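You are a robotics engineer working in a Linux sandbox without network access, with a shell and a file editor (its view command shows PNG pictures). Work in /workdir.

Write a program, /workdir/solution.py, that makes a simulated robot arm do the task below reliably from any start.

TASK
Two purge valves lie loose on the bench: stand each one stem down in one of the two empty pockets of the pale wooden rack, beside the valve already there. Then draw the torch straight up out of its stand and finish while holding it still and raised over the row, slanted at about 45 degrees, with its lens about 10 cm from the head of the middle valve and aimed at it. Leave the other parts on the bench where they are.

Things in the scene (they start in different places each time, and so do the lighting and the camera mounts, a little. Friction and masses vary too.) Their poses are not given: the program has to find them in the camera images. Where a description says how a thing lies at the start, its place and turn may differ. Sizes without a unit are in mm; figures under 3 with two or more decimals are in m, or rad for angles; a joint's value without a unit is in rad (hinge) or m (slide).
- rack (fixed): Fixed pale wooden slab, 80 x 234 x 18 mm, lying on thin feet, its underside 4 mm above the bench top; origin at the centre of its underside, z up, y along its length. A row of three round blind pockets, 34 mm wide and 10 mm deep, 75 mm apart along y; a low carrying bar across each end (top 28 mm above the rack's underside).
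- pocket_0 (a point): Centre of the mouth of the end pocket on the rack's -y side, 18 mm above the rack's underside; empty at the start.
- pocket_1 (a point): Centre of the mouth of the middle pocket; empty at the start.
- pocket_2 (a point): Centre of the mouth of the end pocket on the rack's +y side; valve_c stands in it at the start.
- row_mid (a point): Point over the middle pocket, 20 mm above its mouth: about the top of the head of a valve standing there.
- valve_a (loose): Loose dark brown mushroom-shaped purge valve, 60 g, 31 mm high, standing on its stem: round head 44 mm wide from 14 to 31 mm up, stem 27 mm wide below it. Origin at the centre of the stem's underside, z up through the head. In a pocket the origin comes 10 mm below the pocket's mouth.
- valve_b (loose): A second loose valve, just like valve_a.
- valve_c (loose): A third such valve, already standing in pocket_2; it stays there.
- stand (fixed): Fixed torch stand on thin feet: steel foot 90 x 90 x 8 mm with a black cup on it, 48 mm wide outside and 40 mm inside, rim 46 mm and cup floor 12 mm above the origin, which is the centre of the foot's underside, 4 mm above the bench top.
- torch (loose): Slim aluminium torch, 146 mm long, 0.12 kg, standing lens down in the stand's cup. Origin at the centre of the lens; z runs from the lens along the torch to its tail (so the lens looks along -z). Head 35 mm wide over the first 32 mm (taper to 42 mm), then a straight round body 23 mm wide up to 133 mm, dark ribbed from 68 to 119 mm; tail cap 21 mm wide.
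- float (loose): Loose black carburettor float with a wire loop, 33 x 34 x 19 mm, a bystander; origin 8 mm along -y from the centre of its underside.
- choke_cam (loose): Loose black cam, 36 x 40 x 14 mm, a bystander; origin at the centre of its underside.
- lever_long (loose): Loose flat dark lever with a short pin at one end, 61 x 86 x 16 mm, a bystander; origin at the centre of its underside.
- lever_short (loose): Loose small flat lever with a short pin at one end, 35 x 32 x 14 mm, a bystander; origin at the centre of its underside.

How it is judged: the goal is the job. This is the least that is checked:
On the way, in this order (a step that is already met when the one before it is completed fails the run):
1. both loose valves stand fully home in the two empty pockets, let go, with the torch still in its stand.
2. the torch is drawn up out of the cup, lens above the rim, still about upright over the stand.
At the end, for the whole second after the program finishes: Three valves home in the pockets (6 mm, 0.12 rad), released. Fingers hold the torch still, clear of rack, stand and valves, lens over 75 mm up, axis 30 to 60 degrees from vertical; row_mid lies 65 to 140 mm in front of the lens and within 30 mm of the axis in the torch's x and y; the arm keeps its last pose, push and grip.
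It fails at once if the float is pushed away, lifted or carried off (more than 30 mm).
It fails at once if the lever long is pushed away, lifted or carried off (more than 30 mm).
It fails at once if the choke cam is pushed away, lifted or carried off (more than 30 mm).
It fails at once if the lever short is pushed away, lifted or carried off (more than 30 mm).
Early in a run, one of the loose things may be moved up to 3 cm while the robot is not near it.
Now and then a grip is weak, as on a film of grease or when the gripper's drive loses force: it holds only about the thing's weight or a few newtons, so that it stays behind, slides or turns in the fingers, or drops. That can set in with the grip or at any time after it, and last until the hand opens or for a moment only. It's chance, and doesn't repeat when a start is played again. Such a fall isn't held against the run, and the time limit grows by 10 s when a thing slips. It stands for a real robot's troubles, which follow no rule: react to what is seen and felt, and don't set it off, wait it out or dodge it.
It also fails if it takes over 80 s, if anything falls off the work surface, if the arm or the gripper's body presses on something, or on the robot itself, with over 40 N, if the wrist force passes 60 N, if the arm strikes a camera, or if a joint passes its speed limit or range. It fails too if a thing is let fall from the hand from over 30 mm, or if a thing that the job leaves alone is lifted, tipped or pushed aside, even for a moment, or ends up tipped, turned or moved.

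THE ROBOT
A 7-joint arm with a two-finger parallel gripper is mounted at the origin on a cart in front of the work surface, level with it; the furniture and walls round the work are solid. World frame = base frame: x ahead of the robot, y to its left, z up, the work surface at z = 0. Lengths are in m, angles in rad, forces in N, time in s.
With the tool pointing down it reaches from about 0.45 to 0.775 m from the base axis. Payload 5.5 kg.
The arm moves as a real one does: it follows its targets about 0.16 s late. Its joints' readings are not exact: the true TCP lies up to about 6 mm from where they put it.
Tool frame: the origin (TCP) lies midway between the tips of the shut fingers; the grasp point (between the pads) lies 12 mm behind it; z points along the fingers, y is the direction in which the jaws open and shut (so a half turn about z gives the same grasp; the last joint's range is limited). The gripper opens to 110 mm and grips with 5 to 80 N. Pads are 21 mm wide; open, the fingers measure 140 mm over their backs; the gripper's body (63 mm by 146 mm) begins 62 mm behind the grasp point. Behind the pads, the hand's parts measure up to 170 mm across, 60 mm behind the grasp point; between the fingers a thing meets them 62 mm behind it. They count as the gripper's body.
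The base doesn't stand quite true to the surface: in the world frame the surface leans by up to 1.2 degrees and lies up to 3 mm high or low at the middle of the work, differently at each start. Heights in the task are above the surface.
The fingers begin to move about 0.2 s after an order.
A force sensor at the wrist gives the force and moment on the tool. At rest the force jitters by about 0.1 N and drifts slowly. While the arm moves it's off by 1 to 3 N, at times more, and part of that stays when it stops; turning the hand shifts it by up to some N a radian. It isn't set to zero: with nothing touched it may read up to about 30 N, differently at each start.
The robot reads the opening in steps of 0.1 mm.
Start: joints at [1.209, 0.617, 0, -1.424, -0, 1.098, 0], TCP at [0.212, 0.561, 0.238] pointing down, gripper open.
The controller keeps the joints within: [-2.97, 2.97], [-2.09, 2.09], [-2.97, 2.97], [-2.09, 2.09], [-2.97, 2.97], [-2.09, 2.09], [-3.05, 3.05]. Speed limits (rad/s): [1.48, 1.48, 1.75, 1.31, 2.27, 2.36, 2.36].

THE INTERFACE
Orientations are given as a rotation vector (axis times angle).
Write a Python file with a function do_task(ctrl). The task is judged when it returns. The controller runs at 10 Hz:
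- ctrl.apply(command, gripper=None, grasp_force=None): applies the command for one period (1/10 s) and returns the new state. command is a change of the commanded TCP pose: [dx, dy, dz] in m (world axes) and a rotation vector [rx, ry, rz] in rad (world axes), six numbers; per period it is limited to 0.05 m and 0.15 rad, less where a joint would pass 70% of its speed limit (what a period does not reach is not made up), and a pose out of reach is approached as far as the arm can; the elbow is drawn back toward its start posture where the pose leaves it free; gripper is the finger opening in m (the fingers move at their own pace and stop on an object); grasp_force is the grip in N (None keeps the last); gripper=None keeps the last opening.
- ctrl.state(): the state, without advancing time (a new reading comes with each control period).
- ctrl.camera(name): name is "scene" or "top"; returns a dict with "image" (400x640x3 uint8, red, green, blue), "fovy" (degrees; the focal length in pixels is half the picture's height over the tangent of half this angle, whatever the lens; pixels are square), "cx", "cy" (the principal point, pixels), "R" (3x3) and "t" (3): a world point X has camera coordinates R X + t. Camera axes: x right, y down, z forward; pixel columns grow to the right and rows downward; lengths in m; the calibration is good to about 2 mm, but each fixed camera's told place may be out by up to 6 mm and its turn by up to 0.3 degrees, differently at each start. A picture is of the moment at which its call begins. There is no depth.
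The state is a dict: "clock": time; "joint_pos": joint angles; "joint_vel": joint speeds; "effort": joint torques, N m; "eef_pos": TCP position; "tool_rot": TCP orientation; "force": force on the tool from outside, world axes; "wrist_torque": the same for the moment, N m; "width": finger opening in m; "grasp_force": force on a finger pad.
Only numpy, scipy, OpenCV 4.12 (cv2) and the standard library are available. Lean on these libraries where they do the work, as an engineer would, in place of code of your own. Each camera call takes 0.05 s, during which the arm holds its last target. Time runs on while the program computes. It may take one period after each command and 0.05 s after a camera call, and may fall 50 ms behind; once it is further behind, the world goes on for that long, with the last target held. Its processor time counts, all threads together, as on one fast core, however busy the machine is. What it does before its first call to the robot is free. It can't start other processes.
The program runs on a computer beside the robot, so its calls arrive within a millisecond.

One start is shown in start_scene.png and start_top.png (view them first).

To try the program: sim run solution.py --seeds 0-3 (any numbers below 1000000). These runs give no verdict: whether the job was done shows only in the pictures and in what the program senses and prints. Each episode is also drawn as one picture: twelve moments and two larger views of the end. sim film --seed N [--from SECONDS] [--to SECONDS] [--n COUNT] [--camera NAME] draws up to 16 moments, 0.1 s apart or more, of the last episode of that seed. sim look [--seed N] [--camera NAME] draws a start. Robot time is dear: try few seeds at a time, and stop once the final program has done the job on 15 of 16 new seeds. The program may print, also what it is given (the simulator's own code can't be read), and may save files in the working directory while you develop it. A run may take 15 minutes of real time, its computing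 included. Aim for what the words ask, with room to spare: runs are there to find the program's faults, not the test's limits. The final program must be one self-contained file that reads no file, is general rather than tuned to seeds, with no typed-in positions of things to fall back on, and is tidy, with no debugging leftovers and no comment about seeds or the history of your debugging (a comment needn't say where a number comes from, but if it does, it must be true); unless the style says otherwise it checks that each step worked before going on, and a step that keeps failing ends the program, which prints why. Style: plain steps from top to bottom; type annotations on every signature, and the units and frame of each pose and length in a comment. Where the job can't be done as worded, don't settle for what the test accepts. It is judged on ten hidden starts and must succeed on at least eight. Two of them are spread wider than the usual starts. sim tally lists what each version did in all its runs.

View /workdir/start_scene.png

View /workdir/start_top.png

```bash
cd /workdir; ls -la; sim --help; sim run --help; sim look --help; sim film --help; nproc; python3 -c "import cv2, scipy, numpy; print(cv2.__version__, scipy.__version__, numpy.__version__)"
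```

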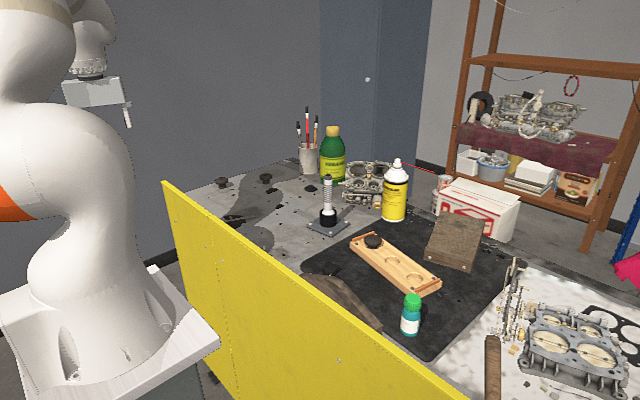

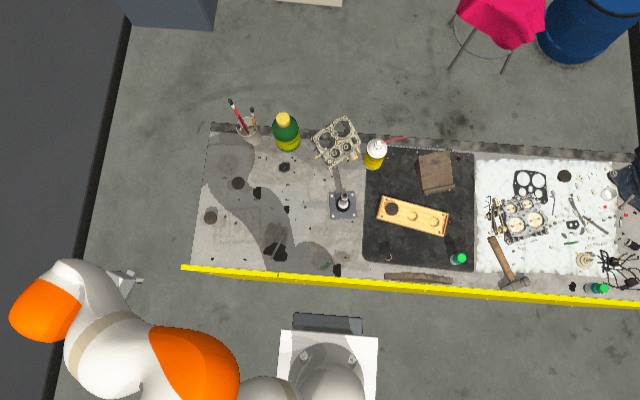

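```text
total 864
drwxr-xr-x  3 agent agent   4096 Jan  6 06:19 .
drwxr-xr-x 23 root  root    4096 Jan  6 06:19 ..
drwxr-xr-x  2 agent agent   4096 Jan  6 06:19 pics
-rw-r--r--  1 agent agent 463778 Jan  1  1970 start_scene.png
-rw-r--r--  1 agent agent 404295 Jan  1  1970 start_top.png
usage: sim [-h] {run,look,film,tally} ...

positional arguments:
  {run,look,film,tally}

options:
  -h, --help            show this help message and exit
usage: sim run [-h] [--seeds SEEDS] [--film] program

positional arguments:
  program

options:
  -h, --help     show this help message and exit
  --seeds SEEDS
  --film
usage: sim look [-h] [--seed SEED] [--camera CAMERA]

options:
  -h, --help       show this help message and exit
  --seed SEED
  --camera CAMERA
usage: sim film [-h] [--seed SEED] [--from START] [--to STOP] [--n N]
                [--camera CAMERA]

options:
  -h, --help       show this help message and exit
  --seed SEED
  --from START
  --to STOP
  --n N
  --camera CAMERA
4
4.12.0 1.16.1 2.3.5
```

```bash
cd /workdir; mkdir -p data; cat > cap.py <<'E'
import numpy as np, pickle, time, os
def do_task(ctrl):
    s=ctrl.state()
    d={'state':s,'cams':{n:[ctrl.camera(n) for _ in range(3)] for n in('scene','top')}}
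    k=len([f for f in os.listdir('data') if f.startswith('cap')])
    pickle.dump(d,open('data/cap_%d.pkl'%time.time_ns(),'wb'))
    print(s)
    for n in d['cams']:
        c=d['cams'][n][0]; print(n,c['fovy'],c['cx'],c['cy'],c['R'],-np.array(c['R']).T@c['t'], c.keys())
E
time sim run cap.py --seeds 0-3; ls data pics; sim tally
```

```text
seed 0: ran (1.6 s)
  peaks (forces smoothed over 0.04 s; joint_speed as a share of its limit): {'wrist_N': 0.03, 'joint_speed': 0.0}
  printed:
    {'clock': 0.0, 'joint_pos': array([ 1.20899469e+00,  6.17297287e-01,  1.01291232e-05, -1.42439753e+00,
            1.59665173e-08,  1.09828539e+00,  1.02297155e-05]), 'joint_vel': array([-0.00144612, -0.0007784 , -0.000982  , -0.00034144,  0.0006135 ,
            0.00155859,  0.0001315 ]), 'effort': array([-2.87242578e-01, -6.05568120e+01, -6.62443723e-01,  2.46214938e+01,
           -6.65907364e-01,  3.04295888e-02,  6.26648365e-03]), 'eef_pos': array([0.21238174, 0.56118789, 0.23751276]), 'tool_rot': array([-1.78476482e+00,  2.58377703e+00,  1.44652801e-03]), 'force': array([  3.22979235,   6.14769317, -10.29356034]), 'wrist_torque': array([ 0.26674307, -0.02945435,  0.06448917]), 'grasp_force': 0.0, 'width': 0.1105}
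    scene 55.14503856814871 317.84636496351095 200.62420892921008 [[ 0.76094448 -0.64776014 -0.0370175 ]
     [-0.3170475  -0.32145527 -0.89227092]
     [ 0.56607806  0.69070494 -0.44998035]] [-0.05514773 -0.71043729  0.53335358] dict_keys(['image', 'fovy', 'cx', 'cy', 'R', 't'])
    top 52.72381750203188 324.5775705527266 203.1705058012586 [[-0.00464199 -0.9999384  -0.01008249]
     [-0.97980386  0.00656366 -0.19985324]
     [ 0.19990711  0.00895114 -0.97977397]] [0.3034167  0.03492507 1.3481709 ] dict_keys(['image', 'fovy', 'cx', 'cy', 'R', 't'])
seed 1: ran (1.6 s)
  peaks (forces smoothed over 0.04 s; joint_speed as a share of its limit): {'wrist_N': 0.03, 'joint_speed': 0.0}
  printed:
    {'clock': 0.0, 'joint_pos': array([ 1.20900113e+00,  6.17303075e-01,  1.17365201e-06, -1.42440398e+00,
            1.73732165e-06,  1.09830228e+00, -2.79954090e-06]), 'joint_vel': array([-0.00109406,  0.0002964 ,  0.00133066,  0.00155206,  0.00095118,
            0.00123214,  0.00057854]), 'effort': array([-9.35630978e-01, -5.99581523e+01, -9.63487448e-01,  2.49013568e+01,
           -6.97866274e-01, -2.53833561e-02,  6.22602968e-03]), 'eef_pos': array([0.2123794 , 0.56117969, 0.23750698]), 'tool_rot': array([-1.78479197e+00,  2.58378489e+00,  1.41581870e-03]), 'force': array([ 0.89892573, -5.90353146, -2.65548734]), 'wrist_torque': array([ 0.00781759, -0.03809336,  0.07317713]), 'grasp_force': 0.0, 'width': 0.1105}
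    scene 55.14503856814871 317.84636496351095 200.62420892921008 [[ 0.76292417 -0.646308   -0.01525364]
     [-0.31203906 -0.34747233 -0.88424805]
     [ 0.56619637  0.67937394 -0.46676838]] [-0.03010929 -0.68547294  0.55178826] dict_keys(['image', 'fovy', 'cx', 'cy', 'R', 't'])
    top 52.72381750203188 324.5775705527266 203.1705058012586 [[-0.01895295 -0.99980869  0.00483343]
     [-0.98695817  0.01793597 -0.15997458]
     [ 0.15985728 -0.00780238 -0.9871093 ]] [0.32496227 0.04071155 1.34467045] dict_keys(['image', 'fovy', 'cx', 'cy', 'R', 't'])
seed 2: ran (1.6 s)
  peaks (forces smoothed over 0.04 s; joint_speed as a share of its limit): {'wrist_N': 0.03, 'joint_speed': 0.0}
  printed:
    {'clock': 0.0, 'joint_pos': array([ 1.20900985e+00,  6.17303355e-01,  5.42891109e-06, -1.42439813e+00,
           -5.21286802e-06,  1.09830747e+00,  1.58049838e-06]), 'joint_vel': array([ 9.04791049e-04,  5.45625318e-04,  6.83151831e-04, -9.71856910e-04,
            6.44811469e-04,  9.67825530e-04, -5.41640001e-06]), 'effort': array([-1.28230784e-01, -6.06895759e+01, -5.95314569e-01,  2.45566709e+01,
           -6.54561957e-01,  4.45735453e-02, -1.09785108e-03]), 'eef_pos': array([0.21237435, 0.5611829 , 0.23750889]), 'tool_rot': array([-1.78480477e+00,  2.58377311e+00,  1.41135271e-03]), 'force': array([-0.24201936, -2.21445975, -8.84503383]), 'wrist_torque': array([-0.04121441, -0.12006722,  0.03005573]), 'grasp_force': 0.0, 'width': 0.1105}
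    scene 55.14503856814871 317.84636496351095 200.62420892921008 [[ 0.76670568 -0.64199203 -0.00293801]
     [-0.29270734 -0.34548846 -0.89160537]
     [ 0.57138849  0.68445888 -0.45280374]] [-0.06190259 -0.71225667  0.53424265] dict_keys(['image', 'fovy', 'cx', 'cy', 'R', 't'])
    top 52.72381750203188 324.5775705527266 203.1705058012586 [[-0.02887244 -0.99933132 -0.02243415]
     [-0.97961366  0.03275225 -0.19820282]
     [ 0.19880505  0.0162542  -0.97990426]] [0.2841812  0.012722   1.36800278] dict_keys(['image', 'fovy', 'cx', 'cy', 'R', 't'])
seed 3: ran (1.6 s)
  peaks (forces smoothed over 0.04 s; joint_speed as a share of its limit): {'wrist_N': 0.04, 'joint_speed': 0.0}
  printed:
    {'clock': 0.0, 'joint_pos': array([ 1.20900366e+00,  6.17302134e-01, -1.11787800e-06, -1.42439899e+00,
            1.05687159e-05,  1.09829906e+00,  3.70622552e-06]), 'joint_vel': array([ 9.26249702e-05,  8.30083496e-04, -9.59684175e-05, -7.54929482e-04,
           -8.28873532e-05, -1.75922909e-03,  8.56514005e-05]), 'effort': array([ 9.72275581e-01, -6.06202744e+01, -5.64183154e-02,  2.45771414e+01,
           -6.00445710e-01,  4.25024235e-02,  7.54537474e-03]), 'eef_pos': array([0.21237829, 0.5611837 , 0.23750932]), 'tool_rot': array([-1.78477707e+00,  2.58379054e+00,  1.43244391e-03]), 'force': array([2.91474444, 0.0223201 , 0.33868796]), 'wrist_torque': array([-0.00405948, -0.03859125,  0.01600198]), 'grasp_force': 0.0, 'width': 0.1105}
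    scene 55.14503856814871 317.84636496351095 200.62420892921008 [[ 0.78369922 -0.62010039  0.03593102]
     [-0.24892648 -0.36654549 -0.89648202]
     [ 0.5690792   0.69362808 -0.44162082]] [-0.0611944  -0.69619801  0.53284523] dict_keys(['image', 'fovy', 'cx', 'cy', 'R', 't'])
    top 52.72381750203188 324.5775705527266 203.1705058012586 [[-0.01214006 -0.99986526 -0.01104929]
     [-0.97918659  0.01412644 -0.20246989]
     [ 0.2025987   0.00836132 -0.97922615]] [0.27723139 0.02345485 1.35693786] dict_keys(['image', 'fovy', 'cx', 'cy', 'R', 't'])
4 run
data:
cap_1799216407479148999.pkl
cap_1799216407649199403.pkl
cap_1799216407824414774.pkl
cap_1799216407844085630.pkl

pics:
version 1, cap.py: 4 runs, on seeds 0-3; peak wrist force 0 N, highest fall 0 mm, largest shift of a thing to be left alone 0 mm
The program as it stands hasn't run.

real	0m14.556s
user	0m0.028s
sys	0m0.008s
```

```bash
cd /workdir; sim look --seed 0; sim look --seed 1 --camera top; sim look --seed 1 --camera foo; ls pics; cat > show.py <<'E'
import pickle,glob,cv2,numpy as np,sys
fs=sorted(glob.glob('data/cap_*'))
rows=[]
for f in fs[:4]:
    d=pickle.load(open(f,'rb'))
    c=d['cams']['top'][0];print(f,-np.array(c['R']).T@c['t'])
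    a=d['cams']['top'][0]['image'].astype(float);b=d['cams']['top'][1]['image']
    print((a-b).std())
    t=cv2.resize(d['cams']['top'][0]['image'][100:300,170:500],None,fx=3,fy=3,interpolation=cv2.INTER_CUBIC)
    s=cv2.resize(d['cams']['scene'][0]['image'][130:330,160:490],None,fx=3,fy=3,interpolation=cv2.INTER_CUBIC)
    rows.append(np.hstack([t,s]))
cv2.imwrite('v0.png',np.vstack(rows[:2])[...,::-1]);cv2.imwrite('v1.png',np.vstack(rows[2:])[...,::-1])
E
python3 show.py
```

View /workdir/v0.png

View /workdir/v1.png

```text
picture: /workdir/pics/look_1.png
picture: /workdir/pics/look_2.png
look_1.png
look_2.png
data/cap_1799216407479148999.pkl [0.27723139 0.02345485 1.35693786]
2.4339106567502267
data/cap_1799216407649199403.pkl [0.3034167  0.03492507 1.3481709 ]
2.4111424027530797
data/cap_1799216407824414774.pkl [0.2841812  0.012722   1.36800278]
2.540801845504812
data/cap_1799216407844085630.pkl [0.32496227 0.04071155 1.34467045]
2.4337633967640375
refused: cameras: scene, top
```

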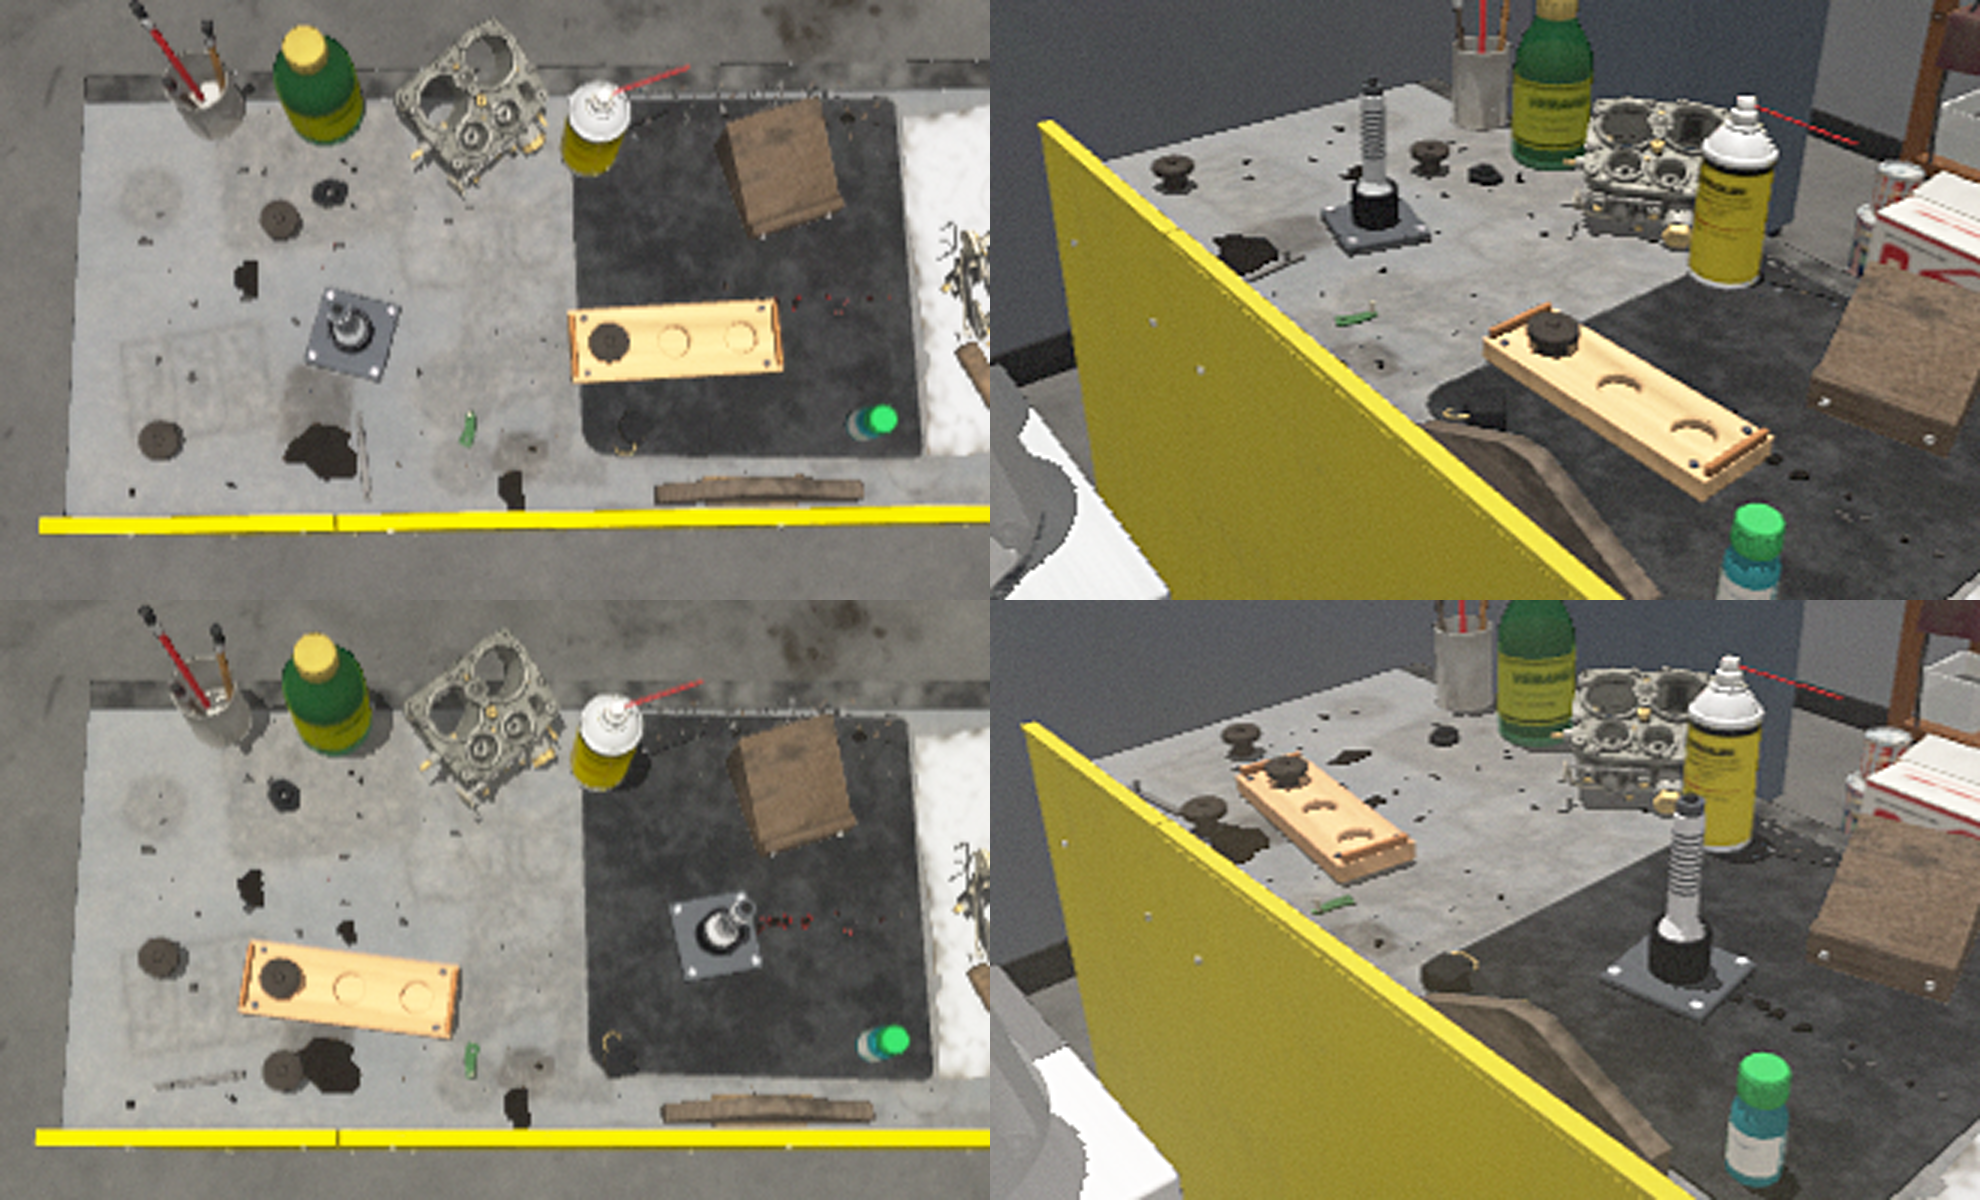

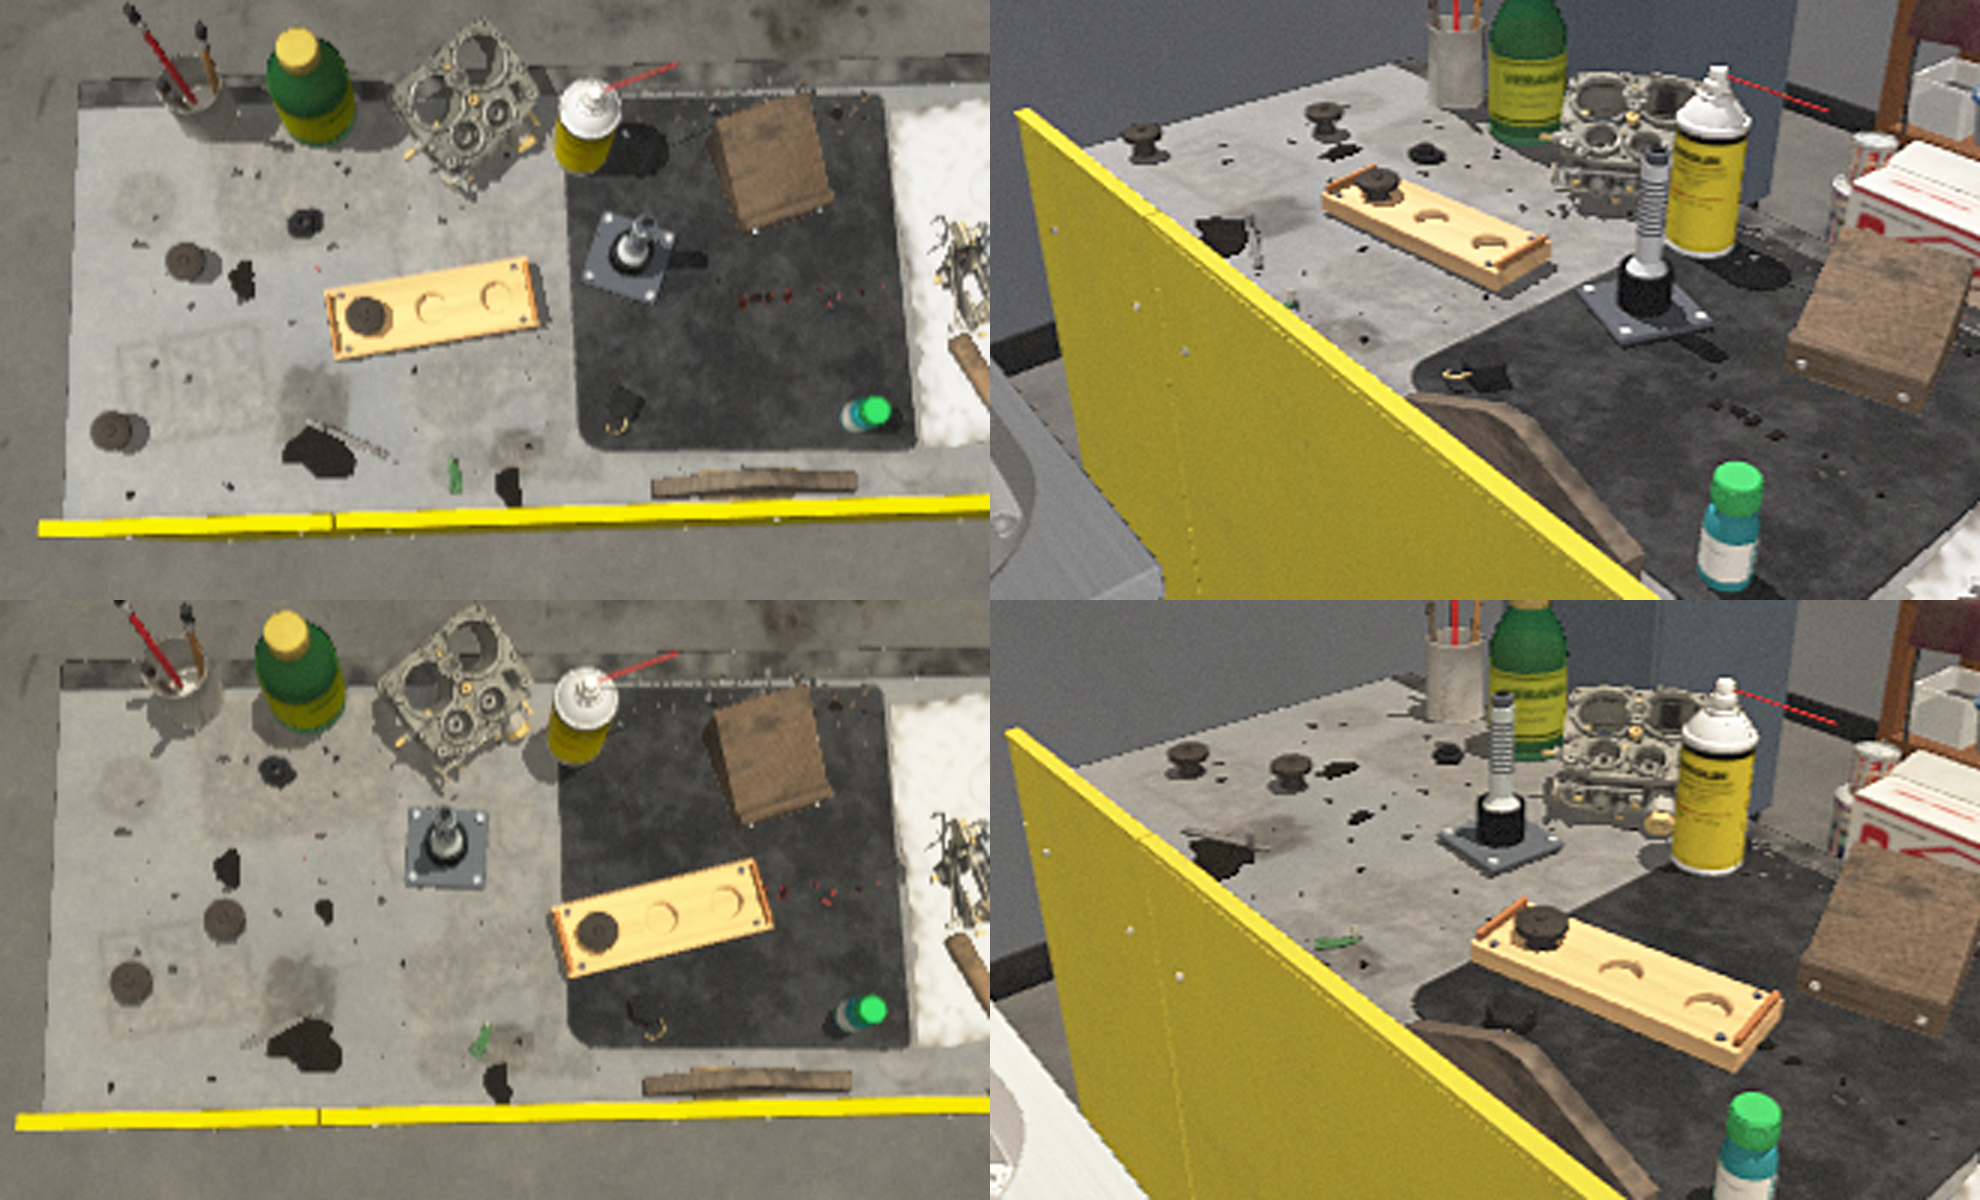

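```bash
cd /workdir; cat > cap.py <<'E'
import numpy as np, pickle, time, os
def do_task(ctrl):
    s=ctrl.state()
    d={'state':s,'cams':{n:[ctrl.camera(n) for _ in range(2)] for n in('scene','top')}}
    k=time.time_ns()
    pickle.dump(d,open('data/cap_%d.pkl'%k,'wb'))
    print('ID',k)
E
sim run cap.py --seeds 4-23 > o.txt; python3 - <<'E'
import re,os
for s,k in re.findall(r'seed (\d+):.*?ID (\d+)',open('o.txt').read(),re.S): os.rename(f'data/cap_{k}.pkl',f'data/s{int(s):03d}.pkl')
for k,s in [(1799216407479148999,3),(1799216407649199403,0),(1799216407824414774,2),(1799216407844085630,1)]: os.rename(f'data/cap_{k}.pkl',f'data/s{int(s):03d}.pkl')
E
cat > show.py <<'E'
import pickle,glob,cv2,numpy as np,sys
fs=sorted(glob.glob('data/s0*'))
T=[]
for f in fs[4:]:
    d=pickle.load(open(f,'rb'))
    t=cv2.resize(d['cams']['top'][0]['image'][100:300,170:490],None,fx=1.5,fy=1.5,interpolation=cv2.INTER_CUBIC)
    cv2.putText(t,f[6:9],(5,20),0,.6,(255,255,255));T.append(t)
cv2.imwrite('v0.png',np.vstack([np.hstack(T[i:i+4]) for i in range(0,20,4)])[...,::-1])
E
python3 show.py; head -5 o.txt; file pics/*
```

View /workdir/v0.png

```text
seed 4: ran (1.5 s)
  peaks (forces smoothed over 0.04 s; joint_speed as a share of its limit): {'wrist_N': 0.05, 'joint_speed': 0.0}
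  printed:
    ID 1799216451150623754
seed 5: ran (1.5 s)
bash: file: command not found
```

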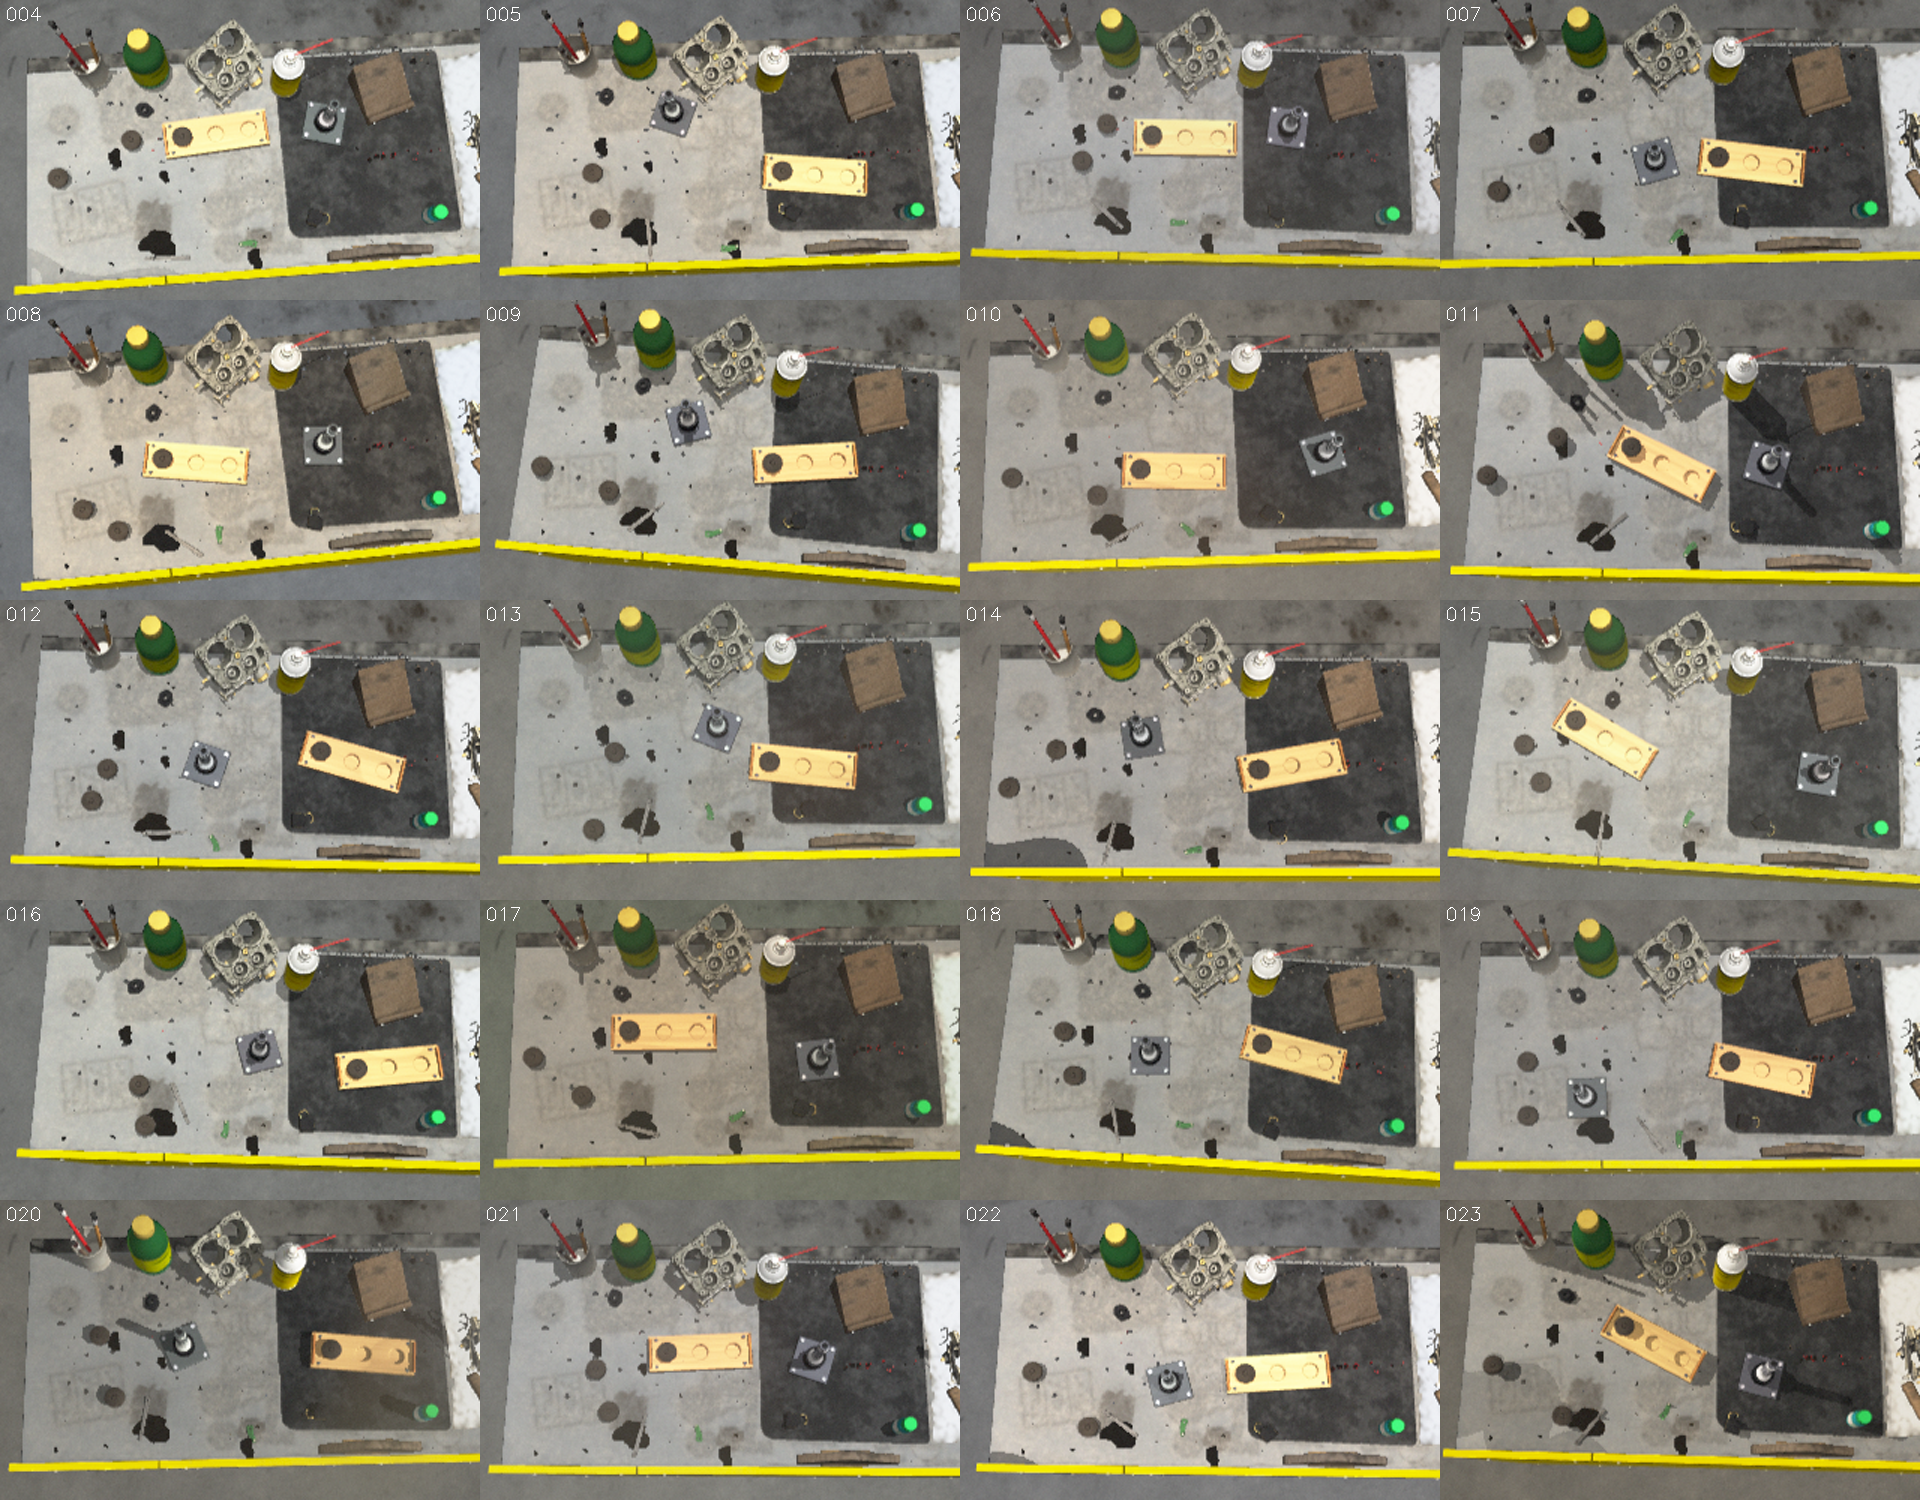

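```bash
cd /workdir; cat > u.py <<'E'
import pickle,glob,cv2,numpy as np
def load(s): return pickle.load(open(f'data/s{s:03d}.pkl','rb'))
def f_(c): return 200/np.tan(np.radians(c['fovy'])/2)
def proj(c,X):
    Y=np.asarray(X)@np.array(c['R']).T+c['t'];return np.stack([f_(c)*Y[...,0]/Y[...,2]+c['cx'],f_(c)*Y[...,1]/Y[...,2]+c['cy']],-1)
def ray(c,p):
    R=np.array(c['R']);d=R.T@[(p[0]-c['cx'])/f_(c),(p[1]-c['cy'])/f_(c),1];return -R.T@c['t'],d/np.linalg.norm(d)
def tri(a,p,b,q):
    o1,d1=ray(a,p);o2,d2=ray(b,q);s=np.linalg.lstsq(np.c_[d1,-d2],o2-o1,rcond=None)[0];A=o1+s[0]*d1;B=o2+s[1]*d2;return ((A+B)/2).round(3),round(np.linalg.norm(A-B),4)
def rect(c,z,res=.001):
    xs=np.arange(.95,.25,-res);ys=np.arange(.55,-.5,-res)
    X,Y=np.meshgrid(xs,ys,indexing='ij');P=proj(c,np.stack([X,Y,X*0+z],-1)).astype('f4')
    return cv2.remap(c['image'],P[...,0],P[...,1],cv2.INTER_CUBIC)
E
python3 - <<'E'
from u import *
d=load(3);t=d['cams']['top'][0];s=d['cams']['scene'][0]
T=lambda x,y:(170+x/3-.33,100+y/3-.33);S=lambda x,y:(160+(x-990)/3-.33,130+y/3-.33)
for n,p,q in [('board end',(40,525),(1045,123)),('board seam',(335,522),(1172,230)),('spray top',(603,95),(1746,98)),('green small',(882,417),(1758,515)),('torch top',(340,312),(1372,82)),('valve',(160,439),(1172,163)),('valve',(281,219),(1429,150)),('valve c',(609,341),(1553,322)),('p1',(675,341),(1620,384)),('p0',(740,337),(1695,431)),('straw',(688,68),(1856,142))]:
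    print(n,tri(t,T(*p),s,S(*q)))
ims=[]
for k in (3,9,8,15):
    d=load(k);im=rect(d['cams']['top'][0],0.0)
    for x in np.arange(.3,.95,.1): cv2.line(im,(0,int((.95-x)*1000)),(1050,int((.95-x)*1000)),(0,255,255),1);cv2.putText(im,'%.1f'%x,(0,int((.95-x)*1000)),0,.5,(255,0,0))
    for y in np.arange(-.4,.55,.1): cv2.line(im,(int((.55-y)*1000),0),(int((.55-y)*1000),700),(0,255,255),1);cv2.putText(im,'%.1f'%y,(int((.55-y)*1000),15),0,.5,(255,0,0))
    ims.append(im)
cv2.imwrite('v0.png',np.vstack([np.hstack(ims[:2]),np.hstack(ims[2:])])[...,::-1])
print(cv2.imread('pics/look_1.png').shape)
E
```

View /workdir/v0.png

View /workdir/pics/look_1.png

```text
board end (array([0.319, 0.491, 0.051]), np.float64(0.0031))
board seam (array([0.318, 0.176, 0.054]), np.float64(0.0036))
spray top (array([ 0.741, -0.109,  0.184]), np.float64(0.0057))
green small (array([ 0.418, -0.401,  0.081]), np.float64(0.0067))
torch top (array([0.524, 0.161, 0.159]), np.float64(0.0034))
valve (array([0.411, 0.374, 0.024]), np.float64(0.0051))
valve (array([0.66 , 0.245, 0.027]), np.float64(0.0059))
valve c (array([ 0.511, -0.123,  0.04 ]), np.float64(0.005))
p1 (array([ 0.514, -0.199,  0.021]), np.float64(0.0042))
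p0 (array([ 0.518, -0.272,  0.019]), np.float64(0.0035))
straw (array([ 0.778, -0.201,  0.166]), np.float64(0.0046))
(400, 640, 3)
```

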